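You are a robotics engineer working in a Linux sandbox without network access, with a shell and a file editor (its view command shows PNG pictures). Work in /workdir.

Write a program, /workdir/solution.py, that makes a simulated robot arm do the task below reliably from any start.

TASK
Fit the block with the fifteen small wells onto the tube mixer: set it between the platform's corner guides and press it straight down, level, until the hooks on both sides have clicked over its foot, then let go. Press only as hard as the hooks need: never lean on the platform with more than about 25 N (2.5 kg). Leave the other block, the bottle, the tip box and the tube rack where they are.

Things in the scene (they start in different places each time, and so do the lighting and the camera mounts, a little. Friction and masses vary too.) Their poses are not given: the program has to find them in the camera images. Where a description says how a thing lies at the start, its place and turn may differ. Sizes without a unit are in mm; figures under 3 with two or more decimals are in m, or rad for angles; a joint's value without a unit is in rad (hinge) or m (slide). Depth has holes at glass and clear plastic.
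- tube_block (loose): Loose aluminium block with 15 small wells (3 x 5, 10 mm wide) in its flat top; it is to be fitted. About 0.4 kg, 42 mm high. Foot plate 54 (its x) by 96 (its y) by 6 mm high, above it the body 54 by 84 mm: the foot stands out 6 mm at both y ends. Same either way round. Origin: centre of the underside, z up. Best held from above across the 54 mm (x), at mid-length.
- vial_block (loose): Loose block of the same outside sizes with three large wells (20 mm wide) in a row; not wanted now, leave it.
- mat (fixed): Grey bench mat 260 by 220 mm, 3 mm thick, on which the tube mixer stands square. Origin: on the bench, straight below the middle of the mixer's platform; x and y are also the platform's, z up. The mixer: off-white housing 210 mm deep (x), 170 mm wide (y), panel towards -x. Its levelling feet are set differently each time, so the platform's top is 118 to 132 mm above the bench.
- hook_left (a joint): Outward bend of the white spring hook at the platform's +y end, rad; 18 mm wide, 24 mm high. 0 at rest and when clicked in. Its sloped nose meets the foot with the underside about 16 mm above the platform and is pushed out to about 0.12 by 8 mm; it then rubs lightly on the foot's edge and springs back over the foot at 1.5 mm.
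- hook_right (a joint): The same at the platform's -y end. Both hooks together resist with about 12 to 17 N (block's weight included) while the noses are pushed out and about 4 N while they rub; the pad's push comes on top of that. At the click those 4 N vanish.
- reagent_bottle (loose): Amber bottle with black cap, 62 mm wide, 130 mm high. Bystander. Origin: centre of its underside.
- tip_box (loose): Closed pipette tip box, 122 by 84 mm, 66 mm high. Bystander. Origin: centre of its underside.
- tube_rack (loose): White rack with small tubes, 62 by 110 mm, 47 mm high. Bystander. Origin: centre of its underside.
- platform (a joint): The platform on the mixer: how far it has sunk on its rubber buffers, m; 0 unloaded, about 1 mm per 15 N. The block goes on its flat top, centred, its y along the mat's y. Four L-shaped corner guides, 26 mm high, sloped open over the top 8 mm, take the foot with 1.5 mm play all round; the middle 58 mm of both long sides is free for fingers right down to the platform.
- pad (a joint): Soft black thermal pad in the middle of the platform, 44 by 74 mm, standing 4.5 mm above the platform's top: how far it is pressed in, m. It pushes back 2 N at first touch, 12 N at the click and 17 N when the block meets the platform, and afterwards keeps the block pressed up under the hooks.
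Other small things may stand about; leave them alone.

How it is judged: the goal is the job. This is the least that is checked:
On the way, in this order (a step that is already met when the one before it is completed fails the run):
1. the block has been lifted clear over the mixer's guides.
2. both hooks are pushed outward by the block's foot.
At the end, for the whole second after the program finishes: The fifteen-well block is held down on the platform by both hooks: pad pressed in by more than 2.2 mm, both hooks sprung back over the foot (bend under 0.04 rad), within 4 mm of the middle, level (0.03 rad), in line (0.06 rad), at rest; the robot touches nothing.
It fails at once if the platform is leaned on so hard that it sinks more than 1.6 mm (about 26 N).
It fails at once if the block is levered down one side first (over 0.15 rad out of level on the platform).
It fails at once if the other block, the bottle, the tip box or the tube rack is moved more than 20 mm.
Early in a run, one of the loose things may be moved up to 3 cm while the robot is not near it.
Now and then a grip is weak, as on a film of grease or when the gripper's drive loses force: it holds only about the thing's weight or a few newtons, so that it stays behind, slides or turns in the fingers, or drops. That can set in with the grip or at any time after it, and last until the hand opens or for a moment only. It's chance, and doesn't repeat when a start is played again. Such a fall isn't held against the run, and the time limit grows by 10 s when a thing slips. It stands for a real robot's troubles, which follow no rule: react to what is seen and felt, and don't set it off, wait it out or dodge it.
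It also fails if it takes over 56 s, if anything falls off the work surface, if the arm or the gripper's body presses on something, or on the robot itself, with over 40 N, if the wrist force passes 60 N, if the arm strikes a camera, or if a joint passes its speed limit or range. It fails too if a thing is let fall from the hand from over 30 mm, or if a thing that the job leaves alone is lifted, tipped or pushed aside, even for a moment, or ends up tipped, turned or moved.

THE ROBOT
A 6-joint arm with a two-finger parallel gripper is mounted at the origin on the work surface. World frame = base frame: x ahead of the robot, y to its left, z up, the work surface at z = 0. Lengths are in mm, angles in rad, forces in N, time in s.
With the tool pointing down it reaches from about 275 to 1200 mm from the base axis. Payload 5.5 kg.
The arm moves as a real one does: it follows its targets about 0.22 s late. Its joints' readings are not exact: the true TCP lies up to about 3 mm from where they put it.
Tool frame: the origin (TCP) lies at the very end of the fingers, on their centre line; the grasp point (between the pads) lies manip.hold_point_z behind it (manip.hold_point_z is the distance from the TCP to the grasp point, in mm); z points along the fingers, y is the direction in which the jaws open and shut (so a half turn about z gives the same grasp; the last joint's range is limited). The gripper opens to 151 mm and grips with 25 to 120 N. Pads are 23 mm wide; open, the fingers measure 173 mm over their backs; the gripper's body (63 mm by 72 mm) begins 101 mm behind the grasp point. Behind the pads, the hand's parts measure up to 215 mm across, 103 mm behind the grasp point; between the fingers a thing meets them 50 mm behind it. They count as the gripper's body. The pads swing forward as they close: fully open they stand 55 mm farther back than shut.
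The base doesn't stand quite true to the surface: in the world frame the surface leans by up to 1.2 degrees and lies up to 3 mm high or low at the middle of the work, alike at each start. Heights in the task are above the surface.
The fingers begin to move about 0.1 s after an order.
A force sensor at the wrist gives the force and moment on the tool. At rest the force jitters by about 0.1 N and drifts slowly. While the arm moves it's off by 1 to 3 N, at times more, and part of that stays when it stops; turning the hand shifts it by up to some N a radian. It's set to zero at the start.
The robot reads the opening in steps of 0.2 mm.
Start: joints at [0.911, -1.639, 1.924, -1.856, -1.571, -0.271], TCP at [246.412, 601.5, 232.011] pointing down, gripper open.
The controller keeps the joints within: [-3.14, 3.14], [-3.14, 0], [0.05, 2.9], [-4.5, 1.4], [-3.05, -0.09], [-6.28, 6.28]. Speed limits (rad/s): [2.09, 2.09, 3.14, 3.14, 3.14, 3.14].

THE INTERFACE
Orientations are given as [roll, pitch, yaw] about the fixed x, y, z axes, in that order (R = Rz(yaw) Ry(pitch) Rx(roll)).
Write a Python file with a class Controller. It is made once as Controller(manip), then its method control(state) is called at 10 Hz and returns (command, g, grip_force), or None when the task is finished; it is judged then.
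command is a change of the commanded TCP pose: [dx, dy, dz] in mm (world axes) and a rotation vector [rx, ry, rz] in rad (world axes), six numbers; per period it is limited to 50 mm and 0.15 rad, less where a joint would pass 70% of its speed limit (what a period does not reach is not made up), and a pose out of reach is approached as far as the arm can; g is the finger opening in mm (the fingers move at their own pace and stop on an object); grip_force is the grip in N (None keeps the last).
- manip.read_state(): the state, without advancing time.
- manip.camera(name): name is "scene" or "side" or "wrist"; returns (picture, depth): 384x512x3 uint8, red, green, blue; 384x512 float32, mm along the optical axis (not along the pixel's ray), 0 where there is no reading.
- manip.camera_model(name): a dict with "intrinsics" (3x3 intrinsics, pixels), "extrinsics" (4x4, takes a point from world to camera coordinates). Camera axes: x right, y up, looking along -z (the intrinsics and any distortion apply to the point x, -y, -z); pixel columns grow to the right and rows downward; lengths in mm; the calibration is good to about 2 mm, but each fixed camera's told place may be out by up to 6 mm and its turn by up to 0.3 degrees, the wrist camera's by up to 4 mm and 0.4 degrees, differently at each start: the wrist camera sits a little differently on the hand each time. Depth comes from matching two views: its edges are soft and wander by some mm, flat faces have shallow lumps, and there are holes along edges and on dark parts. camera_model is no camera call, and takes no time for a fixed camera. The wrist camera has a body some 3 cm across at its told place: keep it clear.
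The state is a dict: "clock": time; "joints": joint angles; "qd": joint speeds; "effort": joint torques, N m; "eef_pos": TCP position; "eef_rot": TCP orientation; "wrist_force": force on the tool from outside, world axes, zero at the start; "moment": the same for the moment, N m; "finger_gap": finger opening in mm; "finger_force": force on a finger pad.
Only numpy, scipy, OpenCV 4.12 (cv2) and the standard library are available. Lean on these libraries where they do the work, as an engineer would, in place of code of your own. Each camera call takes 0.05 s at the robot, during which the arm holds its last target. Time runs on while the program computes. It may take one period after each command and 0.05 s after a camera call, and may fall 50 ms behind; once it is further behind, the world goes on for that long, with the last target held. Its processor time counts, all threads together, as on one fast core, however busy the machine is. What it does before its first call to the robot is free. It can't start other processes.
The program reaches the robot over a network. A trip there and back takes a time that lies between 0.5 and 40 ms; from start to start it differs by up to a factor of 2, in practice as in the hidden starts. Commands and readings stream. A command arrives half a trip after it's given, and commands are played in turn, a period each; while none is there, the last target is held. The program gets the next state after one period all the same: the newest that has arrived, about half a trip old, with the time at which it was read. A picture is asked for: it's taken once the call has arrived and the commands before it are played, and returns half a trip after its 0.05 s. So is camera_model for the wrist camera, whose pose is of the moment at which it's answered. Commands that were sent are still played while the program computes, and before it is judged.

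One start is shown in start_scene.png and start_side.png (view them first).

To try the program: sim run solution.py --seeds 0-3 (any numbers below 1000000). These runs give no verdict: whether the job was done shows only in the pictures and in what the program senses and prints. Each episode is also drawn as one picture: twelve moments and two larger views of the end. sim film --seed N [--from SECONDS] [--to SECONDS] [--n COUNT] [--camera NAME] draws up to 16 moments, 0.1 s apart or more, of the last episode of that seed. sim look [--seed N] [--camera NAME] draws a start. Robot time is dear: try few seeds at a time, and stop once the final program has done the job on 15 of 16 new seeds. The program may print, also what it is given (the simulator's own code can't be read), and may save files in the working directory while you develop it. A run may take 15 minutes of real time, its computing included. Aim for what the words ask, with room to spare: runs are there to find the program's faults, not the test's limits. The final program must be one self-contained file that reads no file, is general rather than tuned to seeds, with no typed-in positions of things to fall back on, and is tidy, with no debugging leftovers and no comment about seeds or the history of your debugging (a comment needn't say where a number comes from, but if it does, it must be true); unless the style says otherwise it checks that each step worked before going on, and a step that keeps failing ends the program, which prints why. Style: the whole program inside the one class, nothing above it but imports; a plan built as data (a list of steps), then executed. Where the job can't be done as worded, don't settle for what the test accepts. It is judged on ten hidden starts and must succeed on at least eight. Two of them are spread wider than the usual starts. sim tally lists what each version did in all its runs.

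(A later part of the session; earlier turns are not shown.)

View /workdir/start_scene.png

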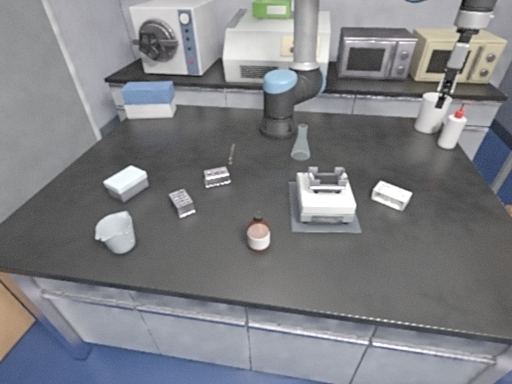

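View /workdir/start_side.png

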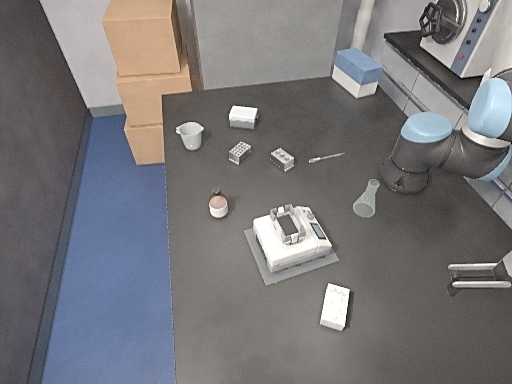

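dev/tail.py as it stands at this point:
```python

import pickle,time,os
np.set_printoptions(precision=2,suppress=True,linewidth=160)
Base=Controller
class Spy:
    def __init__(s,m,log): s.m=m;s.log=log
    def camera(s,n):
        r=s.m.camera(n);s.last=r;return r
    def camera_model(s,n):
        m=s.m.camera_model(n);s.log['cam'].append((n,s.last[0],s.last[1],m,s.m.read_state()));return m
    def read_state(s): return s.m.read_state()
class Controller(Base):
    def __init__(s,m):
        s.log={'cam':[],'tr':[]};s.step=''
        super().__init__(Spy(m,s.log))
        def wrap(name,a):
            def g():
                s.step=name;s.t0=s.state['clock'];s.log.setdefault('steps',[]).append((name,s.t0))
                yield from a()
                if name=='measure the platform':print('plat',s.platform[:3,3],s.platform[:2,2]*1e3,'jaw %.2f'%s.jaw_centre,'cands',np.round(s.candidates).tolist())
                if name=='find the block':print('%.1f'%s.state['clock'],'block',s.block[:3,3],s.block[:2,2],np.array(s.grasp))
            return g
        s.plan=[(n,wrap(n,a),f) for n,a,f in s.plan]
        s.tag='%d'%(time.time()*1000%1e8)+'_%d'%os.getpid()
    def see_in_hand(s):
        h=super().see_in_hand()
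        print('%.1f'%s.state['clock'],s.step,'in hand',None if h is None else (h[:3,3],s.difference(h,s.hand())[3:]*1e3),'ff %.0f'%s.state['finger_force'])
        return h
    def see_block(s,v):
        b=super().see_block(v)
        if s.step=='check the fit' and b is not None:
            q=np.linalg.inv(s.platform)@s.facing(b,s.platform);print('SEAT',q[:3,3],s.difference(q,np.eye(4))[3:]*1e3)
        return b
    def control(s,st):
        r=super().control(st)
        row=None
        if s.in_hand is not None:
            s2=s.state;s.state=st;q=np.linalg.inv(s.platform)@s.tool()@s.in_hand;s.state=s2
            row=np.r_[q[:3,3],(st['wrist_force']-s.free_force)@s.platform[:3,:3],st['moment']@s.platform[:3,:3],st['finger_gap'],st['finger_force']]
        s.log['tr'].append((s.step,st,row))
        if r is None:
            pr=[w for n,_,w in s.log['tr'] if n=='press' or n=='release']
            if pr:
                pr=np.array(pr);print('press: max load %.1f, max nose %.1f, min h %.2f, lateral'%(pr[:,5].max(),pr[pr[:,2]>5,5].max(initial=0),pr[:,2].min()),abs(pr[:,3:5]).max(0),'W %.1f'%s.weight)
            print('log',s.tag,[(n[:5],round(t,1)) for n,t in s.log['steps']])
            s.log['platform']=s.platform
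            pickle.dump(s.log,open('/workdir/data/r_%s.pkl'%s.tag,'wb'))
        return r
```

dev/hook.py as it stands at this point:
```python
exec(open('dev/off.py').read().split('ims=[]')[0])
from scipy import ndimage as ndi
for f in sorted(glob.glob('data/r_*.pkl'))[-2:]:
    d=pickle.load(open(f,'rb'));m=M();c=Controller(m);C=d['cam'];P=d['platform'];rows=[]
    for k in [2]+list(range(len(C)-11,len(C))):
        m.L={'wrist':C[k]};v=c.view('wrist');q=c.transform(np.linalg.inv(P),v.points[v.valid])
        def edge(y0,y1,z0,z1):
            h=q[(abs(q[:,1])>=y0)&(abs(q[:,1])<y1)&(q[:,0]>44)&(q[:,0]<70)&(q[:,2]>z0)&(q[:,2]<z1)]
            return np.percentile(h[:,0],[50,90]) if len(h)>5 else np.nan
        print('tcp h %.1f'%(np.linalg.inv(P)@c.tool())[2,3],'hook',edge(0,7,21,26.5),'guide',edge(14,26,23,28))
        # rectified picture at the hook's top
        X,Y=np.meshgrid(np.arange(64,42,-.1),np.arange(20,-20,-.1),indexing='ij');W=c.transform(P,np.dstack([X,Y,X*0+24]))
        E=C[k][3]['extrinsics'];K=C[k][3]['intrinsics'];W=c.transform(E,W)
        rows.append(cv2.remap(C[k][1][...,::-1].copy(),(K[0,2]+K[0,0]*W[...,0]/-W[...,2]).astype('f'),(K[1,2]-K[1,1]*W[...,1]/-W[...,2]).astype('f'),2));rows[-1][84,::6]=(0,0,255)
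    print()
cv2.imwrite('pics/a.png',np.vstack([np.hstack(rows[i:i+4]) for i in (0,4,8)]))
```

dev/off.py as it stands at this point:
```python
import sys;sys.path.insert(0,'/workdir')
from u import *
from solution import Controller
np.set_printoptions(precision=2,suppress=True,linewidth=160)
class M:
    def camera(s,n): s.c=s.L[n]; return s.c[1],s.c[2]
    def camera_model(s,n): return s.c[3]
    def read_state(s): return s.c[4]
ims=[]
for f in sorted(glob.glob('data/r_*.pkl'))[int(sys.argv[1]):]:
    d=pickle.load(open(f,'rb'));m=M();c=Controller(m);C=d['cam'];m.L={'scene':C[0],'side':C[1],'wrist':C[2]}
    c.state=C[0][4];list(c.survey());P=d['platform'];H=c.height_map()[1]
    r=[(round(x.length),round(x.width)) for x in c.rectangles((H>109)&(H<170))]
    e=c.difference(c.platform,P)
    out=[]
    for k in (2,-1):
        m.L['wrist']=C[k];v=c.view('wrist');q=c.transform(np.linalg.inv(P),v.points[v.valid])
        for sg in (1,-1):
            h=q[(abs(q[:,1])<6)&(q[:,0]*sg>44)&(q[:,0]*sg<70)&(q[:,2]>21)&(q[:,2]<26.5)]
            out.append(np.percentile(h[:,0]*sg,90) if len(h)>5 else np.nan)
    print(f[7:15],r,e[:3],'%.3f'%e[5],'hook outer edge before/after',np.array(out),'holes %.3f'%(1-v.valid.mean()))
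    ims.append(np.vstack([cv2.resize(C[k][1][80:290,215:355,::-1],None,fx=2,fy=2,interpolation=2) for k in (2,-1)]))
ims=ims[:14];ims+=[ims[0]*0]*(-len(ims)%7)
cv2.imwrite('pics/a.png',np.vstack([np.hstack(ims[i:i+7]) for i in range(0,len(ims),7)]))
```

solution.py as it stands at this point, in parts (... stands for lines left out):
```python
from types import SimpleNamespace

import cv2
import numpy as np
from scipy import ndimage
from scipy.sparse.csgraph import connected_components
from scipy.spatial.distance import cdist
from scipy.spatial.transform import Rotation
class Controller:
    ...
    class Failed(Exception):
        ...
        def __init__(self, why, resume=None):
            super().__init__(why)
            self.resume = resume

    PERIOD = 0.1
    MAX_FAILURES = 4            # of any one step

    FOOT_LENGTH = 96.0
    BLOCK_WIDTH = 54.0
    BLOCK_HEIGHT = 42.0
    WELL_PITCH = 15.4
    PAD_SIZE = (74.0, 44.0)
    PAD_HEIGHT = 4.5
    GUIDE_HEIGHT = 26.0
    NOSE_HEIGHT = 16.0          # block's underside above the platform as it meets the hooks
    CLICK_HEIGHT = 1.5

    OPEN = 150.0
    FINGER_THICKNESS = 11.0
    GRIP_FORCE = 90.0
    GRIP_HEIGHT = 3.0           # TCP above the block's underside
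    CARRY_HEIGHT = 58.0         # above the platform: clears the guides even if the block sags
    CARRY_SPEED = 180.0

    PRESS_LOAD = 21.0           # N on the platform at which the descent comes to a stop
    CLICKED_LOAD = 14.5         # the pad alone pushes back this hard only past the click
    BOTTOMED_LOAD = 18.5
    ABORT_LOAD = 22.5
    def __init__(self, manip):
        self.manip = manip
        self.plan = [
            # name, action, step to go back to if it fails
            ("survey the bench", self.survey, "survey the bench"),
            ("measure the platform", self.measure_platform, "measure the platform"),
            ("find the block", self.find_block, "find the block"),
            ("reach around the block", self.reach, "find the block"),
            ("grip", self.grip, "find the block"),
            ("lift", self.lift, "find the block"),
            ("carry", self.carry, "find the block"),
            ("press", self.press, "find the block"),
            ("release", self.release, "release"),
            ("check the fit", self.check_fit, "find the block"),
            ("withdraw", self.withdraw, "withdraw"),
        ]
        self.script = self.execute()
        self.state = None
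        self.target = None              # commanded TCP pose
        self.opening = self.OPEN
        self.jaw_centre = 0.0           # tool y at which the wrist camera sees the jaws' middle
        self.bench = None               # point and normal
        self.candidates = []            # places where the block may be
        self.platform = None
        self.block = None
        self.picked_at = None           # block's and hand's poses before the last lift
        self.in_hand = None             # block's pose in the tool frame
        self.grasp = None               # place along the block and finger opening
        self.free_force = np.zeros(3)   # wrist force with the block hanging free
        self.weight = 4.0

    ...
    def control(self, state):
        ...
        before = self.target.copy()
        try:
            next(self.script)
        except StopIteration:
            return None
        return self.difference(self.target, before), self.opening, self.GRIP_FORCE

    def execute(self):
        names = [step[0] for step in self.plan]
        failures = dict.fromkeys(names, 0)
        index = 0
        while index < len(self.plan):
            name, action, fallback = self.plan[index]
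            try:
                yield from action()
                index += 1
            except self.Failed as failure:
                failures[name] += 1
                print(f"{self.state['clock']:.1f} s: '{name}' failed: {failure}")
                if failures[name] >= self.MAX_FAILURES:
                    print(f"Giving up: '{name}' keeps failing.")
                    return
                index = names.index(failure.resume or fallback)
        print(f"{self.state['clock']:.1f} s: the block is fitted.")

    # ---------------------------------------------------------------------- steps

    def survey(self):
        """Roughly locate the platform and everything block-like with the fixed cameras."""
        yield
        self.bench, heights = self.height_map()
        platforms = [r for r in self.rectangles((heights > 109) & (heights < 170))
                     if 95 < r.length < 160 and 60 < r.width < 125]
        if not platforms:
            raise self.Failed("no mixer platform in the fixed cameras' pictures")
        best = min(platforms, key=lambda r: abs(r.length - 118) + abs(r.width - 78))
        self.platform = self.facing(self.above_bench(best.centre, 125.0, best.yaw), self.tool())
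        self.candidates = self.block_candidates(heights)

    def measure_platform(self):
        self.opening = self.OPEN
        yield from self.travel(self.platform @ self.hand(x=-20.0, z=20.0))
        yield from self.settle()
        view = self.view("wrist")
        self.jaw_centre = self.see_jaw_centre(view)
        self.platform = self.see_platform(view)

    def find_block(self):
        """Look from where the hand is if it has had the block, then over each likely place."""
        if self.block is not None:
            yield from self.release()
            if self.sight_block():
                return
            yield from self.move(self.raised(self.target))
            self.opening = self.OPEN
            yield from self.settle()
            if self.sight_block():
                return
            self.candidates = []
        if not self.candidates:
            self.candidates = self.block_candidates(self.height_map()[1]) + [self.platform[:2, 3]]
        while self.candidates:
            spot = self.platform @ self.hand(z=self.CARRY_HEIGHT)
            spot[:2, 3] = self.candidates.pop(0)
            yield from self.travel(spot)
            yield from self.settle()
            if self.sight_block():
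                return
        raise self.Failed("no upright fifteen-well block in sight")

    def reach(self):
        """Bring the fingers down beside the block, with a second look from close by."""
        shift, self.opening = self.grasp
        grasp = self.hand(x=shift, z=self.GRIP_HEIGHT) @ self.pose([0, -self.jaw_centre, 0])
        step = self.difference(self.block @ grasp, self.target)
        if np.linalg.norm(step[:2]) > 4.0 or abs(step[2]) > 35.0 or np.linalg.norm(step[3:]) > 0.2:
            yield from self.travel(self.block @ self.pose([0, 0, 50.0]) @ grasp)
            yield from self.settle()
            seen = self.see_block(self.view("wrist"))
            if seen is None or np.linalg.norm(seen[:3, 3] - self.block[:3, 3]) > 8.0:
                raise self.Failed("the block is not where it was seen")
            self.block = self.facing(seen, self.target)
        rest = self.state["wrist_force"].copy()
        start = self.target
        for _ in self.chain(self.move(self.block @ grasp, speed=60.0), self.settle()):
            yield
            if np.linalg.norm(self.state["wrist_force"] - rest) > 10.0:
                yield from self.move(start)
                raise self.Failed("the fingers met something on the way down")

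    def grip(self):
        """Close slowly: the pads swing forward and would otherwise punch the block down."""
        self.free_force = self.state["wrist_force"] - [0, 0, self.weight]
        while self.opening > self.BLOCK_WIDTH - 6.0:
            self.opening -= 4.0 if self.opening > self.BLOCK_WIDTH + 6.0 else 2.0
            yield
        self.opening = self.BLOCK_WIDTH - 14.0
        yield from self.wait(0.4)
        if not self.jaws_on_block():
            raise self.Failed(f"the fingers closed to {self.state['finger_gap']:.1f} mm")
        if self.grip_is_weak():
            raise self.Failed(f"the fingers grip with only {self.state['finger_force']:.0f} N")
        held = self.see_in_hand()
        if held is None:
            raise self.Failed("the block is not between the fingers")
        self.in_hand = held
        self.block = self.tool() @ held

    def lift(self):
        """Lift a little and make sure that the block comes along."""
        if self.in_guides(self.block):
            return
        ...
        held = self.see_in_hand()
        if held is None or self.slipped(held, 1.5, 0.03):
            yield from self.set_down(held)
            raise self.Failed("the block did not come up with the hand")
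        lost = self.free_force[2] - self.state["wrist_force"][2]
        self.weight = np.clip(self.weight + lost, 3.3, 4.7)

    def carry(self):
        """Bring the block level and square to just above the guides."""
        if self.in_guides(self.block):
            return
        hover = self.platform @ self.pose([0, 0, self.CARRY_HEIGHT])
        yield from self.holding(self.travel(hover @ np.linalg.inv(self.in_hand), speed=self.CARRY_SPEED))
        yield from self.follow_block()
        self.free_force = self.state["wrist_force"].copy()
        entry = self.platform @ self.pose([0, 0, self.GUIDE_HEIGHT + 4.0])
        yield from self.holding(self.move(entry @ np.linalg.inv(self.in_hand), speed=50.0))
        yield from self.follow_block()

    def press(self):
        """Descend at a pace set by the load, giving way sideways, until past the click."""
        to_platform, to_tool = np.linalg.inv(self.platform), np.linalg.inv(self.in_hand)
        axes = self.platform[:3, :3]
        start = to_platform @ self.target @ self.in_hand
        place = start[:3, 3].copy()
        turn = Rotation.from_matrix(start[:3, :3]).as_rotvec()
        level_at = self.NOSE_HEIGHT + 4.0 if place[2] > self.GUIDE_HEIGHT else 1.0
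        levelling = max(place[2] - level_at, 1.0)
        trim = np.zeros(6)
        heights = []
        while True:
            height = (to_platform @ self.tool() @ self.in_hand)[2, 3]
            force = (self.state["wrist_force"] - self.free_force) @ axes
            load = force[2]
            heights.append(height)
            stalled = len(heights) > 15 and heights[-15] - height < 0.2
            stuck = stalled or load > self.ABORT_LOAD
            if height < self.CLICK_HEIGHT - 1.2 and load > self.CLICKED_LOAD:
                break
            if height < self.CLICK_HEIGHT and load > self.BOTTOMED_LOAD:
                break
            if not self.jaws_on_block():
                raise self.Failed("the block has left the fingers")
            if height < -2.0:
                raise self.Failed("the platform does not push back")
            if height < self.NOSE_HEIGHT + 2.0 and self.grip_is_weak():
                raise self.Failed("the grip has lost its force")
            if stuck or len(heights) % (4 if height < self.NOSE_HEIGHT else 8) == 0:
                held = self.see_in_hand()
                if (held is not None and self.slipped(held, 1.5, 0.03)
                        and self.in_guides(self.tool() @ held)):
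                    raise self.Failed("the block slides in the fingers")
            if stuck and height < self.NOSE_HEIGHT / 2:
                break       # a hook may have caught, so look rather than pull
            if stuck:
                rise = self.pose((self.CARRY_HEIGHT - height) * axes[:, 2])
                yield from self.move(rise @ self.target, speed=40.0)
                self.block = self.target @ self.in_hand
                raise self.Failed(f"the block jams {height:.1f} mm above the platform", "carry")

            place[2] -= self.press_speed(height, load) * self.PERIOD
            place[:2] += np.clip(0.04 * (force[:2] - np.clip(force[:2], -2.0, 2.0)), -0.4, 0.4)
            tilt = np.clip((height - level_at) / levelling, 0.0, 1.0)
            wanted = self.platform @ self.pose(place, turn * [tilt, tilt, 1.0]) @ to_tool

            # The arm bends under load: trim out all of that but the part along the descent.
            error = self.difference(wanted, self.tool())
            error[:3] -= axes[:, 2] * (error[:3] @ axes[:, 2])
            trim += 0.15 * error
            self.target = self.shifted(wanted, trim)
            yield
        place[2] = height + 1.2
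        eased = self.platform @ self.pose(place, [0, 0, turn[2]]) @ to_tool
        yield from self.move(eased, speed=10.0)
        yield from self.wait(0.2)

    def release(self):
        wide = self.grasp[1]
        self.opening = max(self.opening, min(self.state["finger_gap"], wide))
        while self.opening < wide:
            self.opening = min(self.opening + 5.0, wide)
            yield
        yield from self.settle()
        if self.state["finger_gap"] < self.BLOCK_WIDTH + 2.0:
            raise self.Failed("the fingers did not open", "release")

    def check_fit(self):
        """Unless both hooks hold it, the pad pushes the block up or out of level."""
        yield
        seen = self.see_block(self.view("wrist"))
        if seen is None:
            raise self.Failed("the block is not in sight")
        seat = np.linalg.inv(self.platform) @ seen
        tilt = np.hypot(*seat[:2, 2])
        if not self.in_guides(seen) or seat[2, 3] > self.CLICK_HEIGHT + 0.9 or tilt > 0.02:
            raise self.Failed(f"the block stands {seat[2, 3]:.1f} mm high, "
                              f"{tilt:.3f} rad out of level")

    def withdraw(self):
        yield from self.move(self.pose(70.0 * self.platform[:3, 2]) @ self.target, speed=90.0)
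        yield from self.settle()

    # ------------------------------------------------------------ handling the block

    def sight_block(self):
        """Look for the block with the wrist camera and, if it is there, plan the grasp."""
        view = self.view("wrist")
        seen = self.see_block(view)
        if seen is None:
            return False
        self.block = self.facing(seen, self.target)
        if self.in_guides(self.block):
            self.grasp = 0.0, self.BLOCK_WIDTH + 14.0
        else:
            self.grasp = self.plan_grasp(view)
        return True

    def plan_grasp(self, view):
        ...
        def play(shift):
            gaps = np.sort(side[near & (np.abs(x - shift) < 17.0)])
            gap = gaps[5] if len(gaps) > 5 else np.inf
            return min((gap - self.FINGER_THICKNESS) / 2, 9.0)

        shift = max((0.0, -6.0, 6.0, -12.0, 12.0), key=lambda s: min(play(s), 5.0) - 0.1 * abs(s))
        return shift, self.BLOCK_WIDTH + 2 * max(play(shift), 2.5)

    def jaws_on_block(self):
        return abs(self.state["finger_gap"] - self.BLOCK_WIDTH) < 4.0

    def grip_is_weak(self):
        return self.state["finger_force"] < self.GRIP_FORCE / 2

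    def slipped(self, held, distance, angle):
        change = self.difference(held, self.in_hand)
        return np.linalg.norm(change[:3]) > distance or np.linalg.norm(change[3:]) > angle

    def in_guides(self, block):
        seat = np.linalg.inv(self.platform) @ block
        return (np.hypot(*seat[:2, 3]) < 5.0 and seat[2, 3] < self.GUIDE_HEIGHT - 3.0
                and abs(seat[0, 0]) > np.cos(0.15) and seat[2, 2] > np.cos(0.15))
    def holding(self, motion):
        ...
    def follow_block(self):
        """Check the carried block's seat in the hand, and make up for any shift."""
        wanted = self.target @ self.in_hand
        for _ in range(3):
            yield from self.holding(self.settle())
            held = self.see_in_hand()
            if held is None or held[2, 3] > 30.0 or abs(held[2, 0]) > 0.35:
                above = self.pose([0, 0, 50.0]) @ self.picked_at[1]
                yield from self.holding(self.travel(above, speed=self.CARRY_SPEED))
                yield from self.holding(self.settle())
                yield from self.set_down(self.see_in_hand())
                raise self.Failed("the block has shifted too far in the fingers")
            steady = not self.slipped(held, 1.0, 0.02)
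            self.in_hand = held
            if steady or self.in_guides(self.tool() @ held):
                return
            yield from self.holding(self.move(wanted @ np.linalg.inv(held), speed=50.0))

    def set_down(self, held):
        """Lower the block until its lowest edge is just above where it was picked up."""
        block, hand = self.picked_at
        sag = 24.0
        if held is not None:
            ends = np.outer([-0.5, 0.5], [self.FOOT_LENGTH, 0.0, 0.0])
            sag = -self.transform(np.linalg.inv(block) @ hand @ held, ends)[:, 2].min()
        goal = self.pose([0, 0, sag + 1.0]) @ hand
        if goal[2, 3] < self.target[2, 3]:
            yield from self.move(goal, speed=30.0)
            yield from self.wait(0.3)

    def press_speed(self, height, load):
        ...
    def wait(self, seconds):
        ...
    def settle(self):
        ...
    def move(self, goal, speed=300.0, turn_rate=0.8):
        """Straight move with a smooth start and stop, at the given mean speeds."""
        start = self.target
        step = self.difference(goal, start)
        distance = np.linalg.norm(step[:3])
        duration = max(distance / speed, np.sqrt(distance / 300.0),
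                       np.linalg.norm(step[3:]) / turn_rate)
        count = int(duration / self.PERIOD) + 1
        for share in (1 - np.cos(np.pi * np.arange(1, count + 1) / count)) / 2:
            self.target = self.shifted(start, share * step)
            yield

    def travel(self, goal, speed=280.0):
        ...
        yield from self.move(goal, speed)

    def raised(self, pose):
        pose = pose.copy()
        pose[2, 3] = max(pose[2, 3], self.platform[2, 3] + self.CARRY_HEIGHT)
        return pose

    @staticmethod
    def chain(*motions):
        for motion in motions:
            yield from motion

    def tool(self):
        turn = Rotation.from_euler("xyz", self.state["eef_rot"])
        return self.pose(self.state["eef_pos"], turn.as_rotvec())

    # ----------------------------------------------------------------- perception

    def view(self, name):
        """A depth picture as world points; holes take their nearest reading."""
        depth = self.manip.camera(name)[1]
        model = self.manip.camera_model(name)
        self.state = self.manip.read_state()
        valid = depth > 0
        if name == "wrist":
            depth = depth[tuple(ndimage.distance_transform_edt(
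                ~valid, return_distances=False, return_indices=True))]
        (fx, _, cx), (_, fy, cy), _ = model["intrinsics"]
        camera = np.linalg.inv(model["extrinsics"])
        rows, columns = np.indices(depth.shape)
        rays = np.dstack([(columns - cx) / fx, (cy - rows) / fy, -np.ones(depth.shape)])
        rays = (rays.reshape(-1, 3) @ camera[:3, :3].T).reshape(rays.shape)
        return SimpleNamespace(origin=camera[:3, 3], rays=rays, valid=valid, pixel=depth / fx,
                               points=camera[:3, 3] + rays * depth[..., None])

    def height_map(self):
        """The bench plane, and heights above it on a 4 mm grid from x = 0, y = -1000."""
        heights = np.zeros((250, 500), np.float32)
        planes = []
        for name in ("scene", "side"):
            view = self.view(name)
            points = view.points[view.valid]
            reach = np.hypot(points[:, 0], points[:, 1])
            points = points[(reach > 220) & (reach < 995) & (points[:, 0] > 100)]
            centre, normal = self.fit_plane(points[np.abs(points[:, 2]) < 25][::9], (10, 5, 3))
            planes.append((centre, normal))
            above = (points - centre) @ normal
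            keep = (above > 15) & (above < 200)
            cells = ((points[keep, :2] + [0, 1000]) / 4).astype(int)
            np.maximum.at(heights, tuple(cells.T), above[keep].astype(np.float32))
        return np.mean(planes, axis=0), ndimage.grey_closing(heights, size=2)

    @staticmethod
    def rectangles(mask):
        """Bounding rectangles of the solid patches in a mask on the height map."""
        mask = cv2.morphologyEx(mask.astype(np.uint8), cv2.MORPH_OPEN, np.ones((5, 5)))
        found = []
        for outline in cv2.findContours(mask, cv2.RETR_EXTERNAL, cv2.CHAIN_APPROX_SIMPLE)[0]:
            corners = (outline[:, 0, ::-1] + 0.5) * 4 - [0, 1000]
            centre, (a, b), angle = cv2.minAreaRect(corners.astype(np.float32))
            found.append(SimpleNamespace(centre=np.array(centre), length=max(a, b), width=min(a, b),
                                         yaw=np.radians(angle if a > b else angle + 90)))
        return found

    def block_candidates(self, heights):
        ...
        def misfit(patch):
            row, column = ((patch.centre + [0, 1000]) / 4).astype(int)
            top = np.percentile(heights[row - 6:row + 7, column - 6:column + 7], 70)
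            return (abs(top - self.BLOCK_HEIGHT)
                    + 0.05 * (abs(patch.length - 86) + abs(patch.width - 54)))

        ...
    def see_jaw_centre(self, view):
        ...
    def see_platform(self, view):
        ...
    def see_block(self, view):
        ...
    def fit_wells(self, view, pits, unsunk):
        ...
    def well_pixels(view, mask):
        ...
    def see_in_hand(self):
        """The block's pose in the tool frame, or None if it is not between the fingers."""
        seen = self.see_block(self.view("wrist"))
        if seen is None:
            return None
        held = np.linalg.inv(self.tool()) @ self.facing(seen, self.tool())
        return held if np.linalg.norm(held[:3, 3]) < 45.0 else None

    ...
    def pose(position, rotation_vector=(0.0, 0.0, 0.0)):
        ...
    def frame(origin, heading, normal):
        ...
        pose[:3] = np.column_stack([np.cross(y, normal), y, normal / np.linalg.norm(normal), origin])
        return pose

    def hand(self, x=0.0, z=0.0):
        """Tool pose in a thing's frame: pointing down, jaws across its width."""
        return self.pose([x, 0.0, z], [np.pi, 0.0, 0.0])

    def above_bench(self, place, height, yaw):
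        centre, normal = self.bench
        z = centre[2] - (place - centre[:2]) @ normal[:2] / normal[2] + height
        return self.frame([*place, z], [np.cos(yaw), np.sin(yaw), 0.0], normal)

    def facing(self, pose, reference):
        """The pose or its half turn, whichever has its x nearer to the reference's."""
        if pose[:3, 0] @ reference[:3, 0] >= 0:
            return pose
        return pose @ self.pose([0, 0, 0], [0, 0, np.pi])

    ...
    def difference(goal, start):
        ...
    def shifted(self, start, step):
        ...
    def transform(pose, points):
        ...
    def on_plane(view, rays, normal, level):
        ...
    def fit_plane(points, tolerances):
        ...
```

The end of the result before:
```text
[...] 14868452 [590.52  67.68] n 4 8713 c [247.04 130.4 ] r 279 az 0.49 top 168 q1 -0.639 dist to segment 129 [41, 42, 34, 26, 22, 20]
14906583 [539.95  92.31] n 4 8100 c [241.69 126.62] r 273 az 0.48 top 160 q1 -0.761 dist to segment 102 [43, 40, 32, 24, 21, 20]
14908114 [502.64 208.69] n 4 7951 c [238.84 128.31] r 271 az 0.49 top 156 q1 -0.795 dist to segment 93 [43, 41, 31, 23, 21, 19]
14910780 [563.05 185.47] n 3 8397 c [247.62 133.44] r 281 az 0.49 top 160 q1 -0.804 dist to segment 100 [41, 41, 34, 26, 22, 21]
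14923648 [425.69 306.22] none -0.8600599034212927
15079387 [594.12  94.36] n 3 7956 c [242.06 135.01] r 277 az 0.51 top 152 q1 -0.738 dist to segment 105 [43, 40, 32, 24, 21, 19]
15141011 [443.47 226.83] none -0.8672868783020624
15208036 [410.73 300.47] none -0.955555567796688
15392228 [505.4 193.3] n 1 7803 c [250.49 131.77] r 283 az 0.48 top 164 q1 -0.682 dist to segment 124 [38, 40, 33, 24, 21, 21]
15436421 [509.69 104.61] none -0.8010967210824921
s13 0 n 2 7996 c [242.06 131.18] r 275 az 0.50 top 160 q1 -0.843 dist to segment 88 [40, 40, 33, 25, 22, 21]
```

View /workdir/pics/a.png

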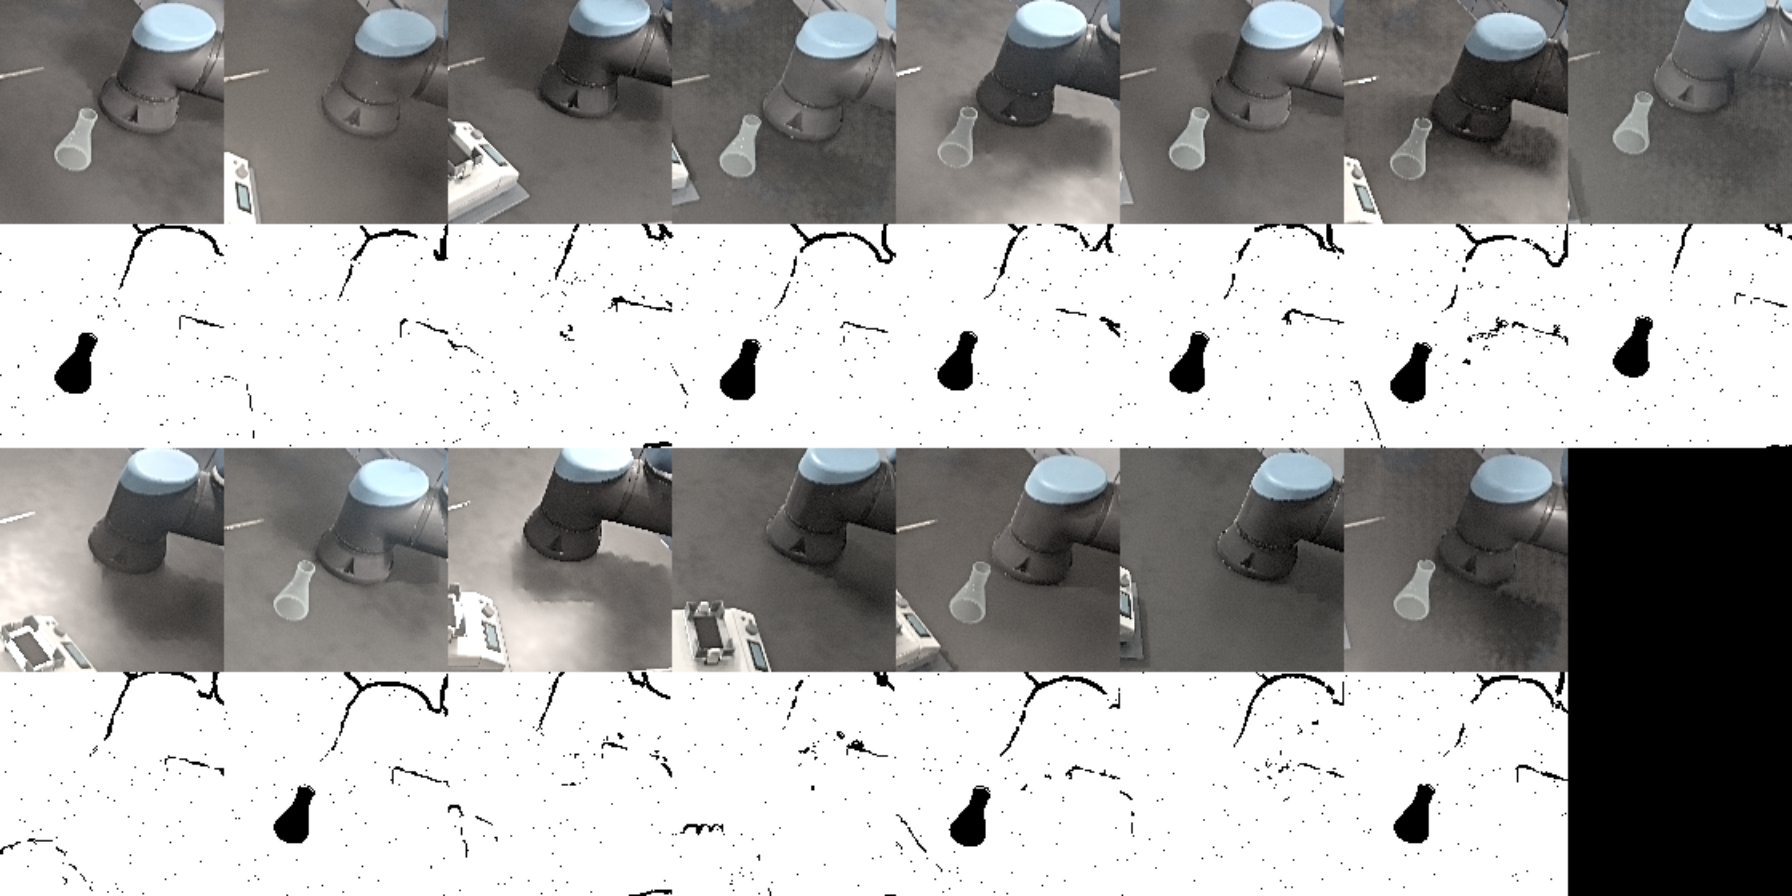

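```bash
cd /workdir; cp solution.py dev/v1_solution.py; python3 - <<'E'
s=open('solution.py').read()
def rep(a,b,n=1):
    global s
    assert s.count(a)==n,(a,s.count(a))
    s=s.replace(a,b)
def between(a,b,new):
    global s
    i=s.index(a);j=s.index(b,i)
    s=s[:i]+new+s[j:]
rep("from types import","from itertools import chain, product\nfrom types import")
between("    @staticmethod\n    def chain(","    def tool(self)",'''    def overreach(self, pose):
        """How far the wrist lies beyond the arm's plane at the base's swing limit."""
        wrist = pose[:3, 3] - self.WRIST_LENGTH * pose[:3, 2]
        return self.WRIST_OFFSET - wrist @ self.shoulder_axis

''')
rep("self.chain(","chain(")
rep("    BLOCK_WIDTH = 54.0\n","    BLOCK_LENGTH = 84.0\n    BLOCK_WIDTH = 54.0\n")
rep("    OPEN = 150.0\n","""    WRIST_LENGTH = 399.0        # from the TCP back to the fifth joint's axis
    WRIST_OFFSET = 174.0        # of that point from the base axis, along the shoulder's axis
    SHOULDER = (206.0, 60.0)    # its housing seen from above, as a capsule: length, radius
    SHOULDER_MARGIN = 12.0

    OPEN = 150.0
""")
rep('''            ("carry", self.carry''','''            ("move it within reach", self.relocate, "find the block"),
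            ("carry", self.carry''')
between('''            ("check the fit"''','''        ]\n''','''            ("withdraw", self.withdraw, "withdraw"),
            ("check the fit", self.check_fit, "find the block"),
''')
rep("# place along the block and finger opening","# hand's pose on the block, width held, opening")
rep("        self.candidates = []            #","""        self.tall_things = None         # points on their tops
        self.shoulder_axis = None       # its direction at the base's swing limit
        self.candidates = []            #""")
rep('''    def execute(self):
''','''    def execute(self):
        """Run the plan. A step may return the name of the step to go on with."""
''')
rep('''                yield from action()
                index += 1
''','''                following = yield from action()
                index = names.index(following) if following else index + 1
''')
between("    def survey(self)","    def measure_platform",'''    def survey(self):
        """Roughly locate the platform, the blocks and obstacles with the fixed cameras."""
        yield
        views = self.view("scene"), self.view("side")
        self.bench, heights = self.height_map(views)
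        platforms = [r for r in self.rectangles(heights > 109)
                     if 95 < r.length < 160 and 60 < r.width < 125]
        if not platforms:
            raise self.Failed("no mixer platform in the fixed cameras' pictures")
        best = min(platforms, key=lambda r: abs(r.length - 120) + abs(r.width - 85))
        platform = self.frame(self.above_bench(best.centre, 125.0),
                              [np.cos(best.yaw), np.sin(best.yaw), 0.0], self.bench[1])
        self.platform = self.facing(platform, self.tool())
        self.candidates = self.block_candidates(heights)
        tall = ndimage.binary_opening(heights > 56, np.ones((3, 3)))
        self.tall_things = self.above_bench(self.places(np.argwhere(tall)), heights[tall])
        solids = [(r.centre, r.length / 2) for r in self.rectangles(heights > 109)]
        self.shoulder_axis = self.swing_limit(solids + self.glassware(views))

''')
between("    def find_block(self)","    def grip(self)",'''    def find_block(self):
        """Look from where the hand is if it has had the block, then over each likely place."""
        if self.grasp is not None:
            yield from self.release()
            if self.sight_block():
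                return
            yield from self.move(self.raised(self.target))
            self.opening = self.OPEN
            yield from self.wait(0.6)
            if self.sight_block():
                return
            self.candidates = []
        if not self.candidates:
            heights = self.height_map((self.view("scene"), self.view("side")))[1]
            self.candidates = self.block_candidates(heights) + [self.platform[:2, 3]]
        while self.candidates:
            yield from self.travel(self.viewpoint(self.candidates.pop(0)))
            yield from self.settle()
            if self.sight_block():
                return
        raise self.Failed("no upright fifteen-well block in sight")

    def reach(self):
        """Bring the fingers down beside the block, with a second look from close by."""
        self.opening = self.grasp.opening
        step = self.difference(self.block @ self.grasp.pose, self.target)
        if np.linalg.norm(step[:2]) > 4.0 or abs(step[2]) > 35.0 or np.linalg.norm(step[3:]) > 0.2:
            yield from self.travel(self.block @ self.pose([0, 0, 50.0]) @ self.grasp.pose)
            yield from self.settle()
            seen = self.see_block(self.view("wrist"))
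            if seen is None or np.linalg.norm(seen[:3, 3] - self.block[:3, 3]) > 8.0:
                raise self.Failed("the block is not where it was seen")
            self.block = self.facing(seen, self.block)
        rest = self.state["wrist_force"].copy()
        start = self.target
        for _ in chain(self.move(self.block @ self.grasp.pose, speed=60.0), self.settle()):
            yield
            if np.linalg.norm(self.state["wrist_force"] - rest) > 10.0:
                yield from self.move(start)
                raise self.Failed("the fingers met something on the way down")

''')
rep('''        while self.opening > self.BLOCK_WIDTH - 6.0:
            self.opening -= 4.0 if self.opening > self.BLOCK_WIDTH + 6.0 else 2.0
            yield
        self.opening = self.BLOCK_WIDTH - 14.0
''','''        while self.opening > self.grasp.width - 6.0:
            self.opening -= 4.0 if self.opening > self.grasp.width + 6.0 else 2.0
            yield
        self.opening = self.grasp.width - 14.0
''')
rep('''        self.block = self.tool() @ held

    def lift(self):
        """Lift a little and make sure that the block comes along."""
        if self.in_guides(self.block):
            return
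''','''        self.block = self.tool() @ held
        return "press" if self.in_guides(self.block) else None

    def lift(self):
        """Lift a little and make sure that the block comes along."""
''')
rep('''    def carry(self):
        """Bring the block level and square to just above the guides."""
        if self.in_guides(self.block):
            return
''','''    def relocate(self):
        """A block that could only be taken by its ends is put where it can be taken across."""
        if self.grasp.put_down is None:
            return None
        shift = self.pose(self.grasp.put_down - self.block[:3, 3])
        self.picked_at = tuple(shift @ pose for pose in self.picked_at)
        yield from self.put_back()
        return "find the block"

    def carry(self):
        """Bring the block level and square to just above the guides."""
''')
rep("                self.block = self.target @ self.in_hand\n","")
rep("height < -2.0","height < -2.5")
rep("wide = self.grasp[1]","wide = self.grasp.opening")
rep('self.state["finger_gap"] < self.BLOCK_WIDTH + 2.0','self.state["finger_gap"] < self.grasp.width + 2.0')
rep('self.state["finger_gap"] - self.BLOCK_WIDTH) < 4.0','self.state["finger_gap"] - self.grasp.width) < 4.0')
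between("    def withdraw(self)","    # ------------------------------------------------------------ handling","")
rep('''    def check_fit(self):
''','''    def withdraw(self):
        """Straight up, then upright, to see the block as the platform was seen."""
        yield from self.move(self.pose(50.0 * self.platform[:3, 2]) @ self.target, speed=90.0)
        yield from self.move(self.platform @ self.hand(z=self.CARRY_HEIGHT))
        yield from self.settle()

    def check_fit(self):
''')
between("    def sight_block(self)","    def jaws_on_block",'''    def viewpoint(self, place):
        """A pose that looks down on a place, leaning over if the base can't swing that far."""
        pose = self.platform @ self.hand(z=self.CARRY_HEIGHT)
        pose[:2, 3] = place
        pivot = self.above_bench(place, self.BLOCK_HEIGHT)
        lean = max(self.overreach(pose), 0.0) / (self.WRIST_LENGTH + pose[2, 3] - pivot[2])
        return self.pose(pivot, lean * np.cross([0, 0, 1], self.shoulder_axis)) @ self.pose(-pivot) @ pose

    def sight_block(self):
        """Look for the block with the wrist camera and, if it is there, plan the grasp."""
        view = self.view("wrist")
        seen = self.see_block(view)
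        if seen is None:
            return False
        self.block = self.facing(seen, self.target)
        if self.in_guides(self.block):
            self.grasp = SimpleNamespace(pose=self.grasp_pose(0.0, 0.0, 0.0), put_down=None,
                                         width=self.BLOCK_WIDTH, opening=self.BLOCK_WIDTH + 14.0)
        else:
            self.grasp = self.plan_grasp(view)
        return True

    def grasp_pose(self, yaw, shift, lean):
        """Tool pose in the block's frame, leaning about the line between the pads."""
        pads = 22.0
        return (self.pose([0, 0, 0], [0, 0, yaw])
                @ self.pose([shift, 0, self.GRIP_HEIGHT + pads + 10.0 * abs(lean)], [0, lean, 0])
                @ self.hand(z=-pads) @ self.pose([0, -self.jaw_centre, 0]))

    def plan_grasp(self, view):
        """The plainest grasp that the base can swing to and that has room for the hand."""
        points = view.points[::2, ::2][view.valid[::2, ::2]]
        points = points[self.transform(np.linalg.inv(self.tool()), points)[:, 2] > 0.0]
        others = self.transform(np.linalg.inv(self.block), np.vstack([points, self.tall_things]))
        own = (np.abs(others[:, :2]) < [self.BLOCK_LENGTH / 2 + 5, self.BLOCK_WIDTH / 2 + 5]).all(axis=1)
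        others = others[~own & (others[:, 2] > 30.0) & (np.hypot(*others[:, :2].T) < 300.0)]

        ends = -np.pi / 2 if self.block[:3, 1] @ self.target[:3, 0] < 0 else np.pi / 2
        leans = sorted(np.arange(-0.35, 0.36, 0.035), key=abs)
        options = []
        for (yaw, width), shift in product([(0.0, self.BLOCK_WIDTH), (ends, self.BLOCK_LENGTH)],
                                           (0.0, -6.0, 6.0, -12.0, 12.0)):
            for lean in leans:
                pose = self.grasp_pose(yaw, shift, lean)
                if self.overreach(self.block @ pose) < -2.0:
                    play = self.finger_play(self.transform(np.linalg.inv(pose), others), width)
                    if play > 1.5:
                        cost = 0.1 * abs(shift) - min(play, 5.0) + 10.0 * (yaw != 0.0)
                        options.append((cost, SimpleNamespace(
                            pose=pose, width=width, opening=width + 2 * play, put_down=None)))
                    break
        if not options:
            raise self.Failed("the block can't be reached without disturbing something else")
        grasp = min(options, key=lambda option: option[0])[1]
        if grasp.width == self.BLOCK_LENGTH:
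            grasp.put_down = self.free_place(points)
        return grasp

    def finger_play(self, points, width):
        """Play to leave at each pad, given the other things' points in the tool frame."""
        x, y, z = (points - [0.0, self.jaw_centre, 0.0]).T
        side = np.abs(y) - width / 2
        body = (np.abs(x) < 48.0) & (np.abs(y) < 62.0) & (z < -112.0)
        camera = (np.abs(x - 85.0) < 30.0) & (np.abs(y) < 45.0) & (z < -195.0)
        if np.count_nonzero(body | camera) > 3:
            return 0.0
        pads = side[(np.abs(x) < 17.0) & (z < 0.0)] - self.FINGER_THICKNESS
        links = side[(np.abs(x) < 26.0) & (z < -52.0)] - 32.0
        gaps = np.sort(np.concatenate([pads, links]))
        return min(gaps[2] / 2, 9.0) if len(gaps) > 2 else 9.0

    def free_place(self, points):
        """The nearest patch of bare bench that an upright hand can reach."""
        x, y, z = self.transform(np.linalg.inv(self.block), points).T
        own = (np.abs(x) < self.FOOT_LENGTH / 2 + 6) & (np.abs(y) < self.BLOCK_WIDTH / 2 + 6)
        cells = self.cells(points)
        inside = ((cells >= 0) & (cells < self.GRID)).all(axis=1)
        centre, normal = self.fit_plane(points[np.abs(z) < 10.0][::5], (4.0, 2.0))
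        bare, taken = np.zeros((2, *self.GRID), bool)
        bare[tuple(cells[inside].T)] = True
        taken[tuple(cells[inside & ~own & ((points - centre) @ normal > 4.0)].T)] = True
        bare = ndimage.binary_closing(bare, iterations=5) & ~taken
        places = self.places(np.argwhere(ndimage.distance_transform_edt(bare) * self.CELL > 80.0))
        places = places[(places @ self.shoulder_axis[:2] > self.WRIST_OFFSET + 15.0)
                        & (np.hypot(*places.T) > 400.0)]
        if not len(places):
            raise self.Failed("there is no free place to move the block to")
        step = min(places - self.block[:2, 3], key=np.linalg.norm)
        return self.block[:3, 3] + [*step, -step @ self.bench[1][:2]]

''')
between("            if held is None or held[2, 3] > 30.0","                raise self.Failed(\"the block has shifted",'''            if held is None or self.slipped(held, 26.0, 0.35, np.linalg.inv(self.grasp.pose)):
                yield from self.put_back()
''')
rep('''    def slipped(self, held, distance, angle):
        change = self.difference(held, self.in_hand)
''','''    def slipped(self, held, distance, angle, before=None):
        change = self.difference(held, self.in_hand if before is None else before)
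''')
rep('''    def set_down(self, held):
        """Lower the block until its lowest edge is just above where it was picked up."""
''','''    def put_back(self):
        above = self.pose([0, 0, 50.0]) @ self.picked_at[1]
        yield from self.holding(chain(self.travel(above, speed=self.CARRY_SPEED), self.settle()))
        yield from self.set_down(self.see_in_hand())

    def set_down(self, held):
        """Lower the block until its lowest edge is just above its place on the bench."""
''')
rep('''            ends = np.outer([-0.5, 0.5], [self.FOOT_LENGTH, 0.0, 0.0])
            sag = -self.transform(np.linalg.inv(block) @ hand @ held, ends)[:, 2].min()
''','''            foot = np.array(list(product((-0.5, 0.5), (-0.5, 0.5), (0.0,))))
            foot *= [self.FOOT_LENGTH, self.BLOCK_WIDTH, 0.0]
            sag = -self.transform(np.linalg.inv(block) @ hand @ held, foot)[:, 2].min()
''')
rep("sag + 1.0","sag + 2.0")
rep('''            self.target = self.shifted(start, share * step)
''','''            self.target = self.shifted(start, share * step)
            # Go round the base's swing limit; the ends themselves are planned to keep to it.
            self.target[:3, 3] += max(self.overreach(self.target) - allowed, 0.0) * self.shoulder_axis
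''')
rep('''        count = int(duration''','''        allowed = max(self.overreach(start), self.overreach(goal), 0.0)
        count = int(duration''')
rep('''        return SimpleNamespace(origin=camera[:3, 3], rays=rays, valid=valid, pixel=depth / fx,
                               points=camera[:3, 3] + rays * depth[..., None])
''','''        return SimpleNamespace(model=model, origin=camera[:3, 3], rays=rays, valid=valid,
                               pixel=depth / fx, points=camera[:3, 3] + rays * depth[..., None])
''')
rep('''    def height_map(self):
        """The bench plane, and heights above it on a 4 mm grid from x = 0, y = -1000."""
        heights = np.zeros((250, 500), np.float32)
        planes = []
        for name in ("scene", "side"):
            view = self.view(name)
''','''    def cells(self, points):
        return np.floor((points[..., :2] - self.GRID_CORNER) / self.CELL).astype(int)

    def places(self, cells):
        return (cells + 0.5) * self.CELL + self.GRID_CORNER

    def height_map(self, views):
        """The bench plane, and the heights above it on the grid."""
        heights = np.zeros(self.GRID, np.float32)
        planes = []
        for view in views:
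''')
rep('''            cells = ((points[keep, :2] + [0, 1000]) / 4).astype(int)
            np.maximum.at(heights, tuple(cells.T), above[keep].astype(np.float32))
''','''            np.maximum.at(heights, tuple(self.cells(points[keep]).T), above[keep].astype(np.float32))
''')
rep('''    @staticmethod
    def rectangles(mask):''','''    def glassware(self, views):
        """Centre and radius of tall things that leave a hole in both cameras' depth."""
        places = self.places(np.moveaxis(np.indices(self.GRID), 0, -1))
        close = np.hypot(places[..., 0], places[..., 1]) < sum(self.SHOULDER) + 120.0
        holes = [cv2.morphologyEx((~view.valid).astype(np.uint8), cv2.MORPH_OPEN, np.ones((3, 3)))
                 for view in views]

        def section(height):
            inside = close.copy()
            points = self.above_bench(places[close], height)
            for view, hole in zip(views, holes):
                seen = self.transform(view.model["extrinsics"], points) * [1, -1, -1]
                u, v, w = view.model["intrinsics"] @ seen.T
                inside[close] &= ndimage.map_coordinates(hole, [v / w, u / w], order=0) > 0
            return inside

        low = section(20.0)
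        labels, count = ndimage.label(section(110.0) & low)
        found = []
        for label in range(1, count + 1):
            if np.count_nonzero(labels == label) > 12:
                centre = places[labels == label].mean(axis=0)
                foot = np.count_nonzero(np.linalg.norm(places[low] - centre, axis=1) < 70.0)
                found.append((centre, self.CELL * np.sqrt(foot / np.pi)))
        return found

    def swing_limit(self, obstacles):
        """The shoulder's direction when the base has swung right as far as it safely can.

        The shoulder housing sticks out sideways, low enough to sweep tall things aside.
        """
        length, radius = self.SHOULDER
        for angle in np.arange(self.state["joints"][0], -1.5, -0.005):
            axis = np.array([-np.sin(angle), np.cos(angle)])
            if any(np.linalg.norm(centre - axis * np.clip(centre @ axis, 0.0, length))
                   < radius + size + self.SHOULDER_MARGIN for centre, size in obstacles):
                break
        return np.append(axis, 0.0)

    def rectangles(self, mask):''')
rep("(outline[:, 0, ::-1] + 0.5) * 4 - [0, 1000]","self.places(outline[:, 0, ::-1])")
rep("((patch.centre + [0, 1000]) / 4).astype(int)","self.cells(patch.centre)")
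rep("    FOOT_LENGTH = 96.0\n","""    CELL = 4.0                  # the grid on which the bench is mapped
    GRID = (250, 500)
    GRID_CORNER = (0.0, -1000.0)

    FOOT_LENGTH = 96.0
""")
between("    def above_bench(","    def facing(",'''    def above_bench(self, places, height):
        centre, normal = self.bench
        z = centre[2] - (places - centre[:2]) @ normal[:2] / normal[2] + height
        return np.concatenate([places, np.asarray(z)[..., None]], axis=-1)

''')
rep('''        held = np.linalg.inv(self.tool()) @ self.facing(seen, self.tool())
''','''        held = self.facing(np.linalg.inv(self.tool()) @ seen, np.linalg.inv(self.grasp.pose))
''')
open('solution.py','w').write(s)
t=open('dev/tail.py').read()
t=t.replace("                yield from a()\n","                r=yield from a()\n").replace("            return g\n","                return r\n            return g\n")
t=t.replace("np.array(s.grasp))","'yaw %.2f'%np.arctan2(s.block[1,0],s.block[0,0]),'grasp',s.difference(s.grasp.pose,s.hand()),'open %.0f'%s.grasp.opening,s.grasp.put_down)")
t=t.replace("'cands',","'limit %.3f'%np.arctan2(-s.shoulder_axis[0],s.shoulder_axis[1]),'cands',")
t=t.replace("print('log',s.tag,","print('min q1 %.3f'%min(t[1]['joints'][0] for t in s.log['tr']),'log',s.tag,")
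t=t.replace("        print('%.1f'%s.state['clock'],s.step,'in hand'","        if s.step!='press' or h is None: print('%.1f'%s.state['clock'],s.step,'in hand'")
open('dev/tail.py','w').write(t)
E
cat > dev/off2.py <<'E'
exec(open('dev/off.py').read().split('ims=[]')[0])
import time
for f in sorted(glob.glob('data/r_*.pkl')):
    d=pickle.load(open(f,'rb'));m=M();c=Controller(m);C=d['cam'];m.L={'scene':C[0],'side':C[1],'wrist':C[2]}
    c.state=C[0][4];t=time.process_time();list(c.survey());t=time.process_time()-t
    g=c.glassware((c.view('scene'),c.view('side')))
    print(f[7:15],'%.2fs'%t,[(a.round(),round(b)) for a,b in g],'limit %.3f'%np.arctan2(-c.shoulder_axis[0],c.shoulder_axis[1]),end=' ')
    c.platform=d['platform'];c.jaw_centre=c.see_jaw_centre(c.view('wrist'))
    for k in (3,4):
        m.L['wrist']=C[k];c.state=C[k][4];c.target=c.tool();t=time.process_time()
        try:
            if c.sight_block():
                print(c.difference(c.grasp.pose,c.hand()),'open %.0f'%c.grasp.opening,c.grasp.put_down,'%.2fs'%(time.process_time()-t));break
        except c.Failed as e: print(e);break
    e=[]
    for _,st,_ in d['tr']:
        c.state=st;q=st['joints'][0];c.shoulder_axis=np.array([-np.sin(q),np.cos(q),0]);e.append(c.overreach(c.tool()))
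    print('     wrist model err',np.abs(e).max().round(2))
E
OMP_NUM_THREADS=1 python3 dev/off2.py
```

```text
14773529 0.11s [(array([235., 128.]), 44)] limit -0.654 [-2.31  1.45  4.17  0.    0.11 -0.  ] open 72 None 0.07s
     wrist model err 0.01
14868160 0.09s [] limit -1.499 [-0.   0.9  3.   0.   0.  -0. ] open 72 None 0.05s
     wrist model err 0.02
14868183 0.09s [] limit -1.499 [-0.   -2.38  3.    0.    0.   -0.  ] open 72 None 0.07s
     wrist model err 0.01
14868392 0.09s [(array([233., 126.]), 42)] limit -0.659 [-0.    0.34  3.    0.    0.   -0.  ] open 72 None 0.06s
     wrist model err 0.01
14868452 0.13s [(array([239., 127.]), 44)] limit -0.674 [-0.    0.12  3.    0.    0.   -0.  ] open 72 None 0.08s
     wrist model err 0.01
14906583 0.12s [(array([237., 125.]), 44)] limit -0.669 [-0.    1.12  3.    0.    0.   -0.  ] open 72 None 0.07s
     wrist model err 0.02
14908114 0.13s [(array([233., 126.]), 44)] limit -0.644 [-0.    1.56  3.    0.    0.   -0.  ] open 72 None 0.05s
     wrist model err 0.01
14910780 0.11s [(array([242., 130.]), 43)] limit -0.689 [-3.83 -0.65  5.09  0.    0.18 -0.  ] open 72 None 0.05s
     wrist model err 0.01
14923648 0.08s [] limit -1.499 [-0.   -1.08  3.    0.    0.   -0.  ] open 72 None 0.05s
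     wrist model err 0.02
15079387 0.15s [(array([236., 132.]), 44)] limit -0.654 [-3.07 -2.31  4.62 -0.    0.14 -0.  ] open 72 None 0.08s
     wrist model err 0.02
15141011 0.13s [] limit -1.499 [-0.    1.38  3.    0.    0.   -0.  ] open 72 None 0.07s
     wrist model err 0.01
15208036 0.11s [] limit -1.499 [-0.12 12.    3.   -0.    0.    1.57] open 97 [ 414.   -186.     -2.23] 0.09s
     wrist model err 0.02
15392228 0.13s [(array([240., 126.]), 41)] limit -0.699 [ 1.2   0.    3.    0.    0.   -1.57] open 102 [ 498.   -170.     -2.94] 0.09s
     wrist model err 0.07
15436421 0.11s [] limit -1.499 [-0.   -3.27  3.    0.    0.   -0.  ] open 72 None 0.06s
     wrist model err 0.07
```

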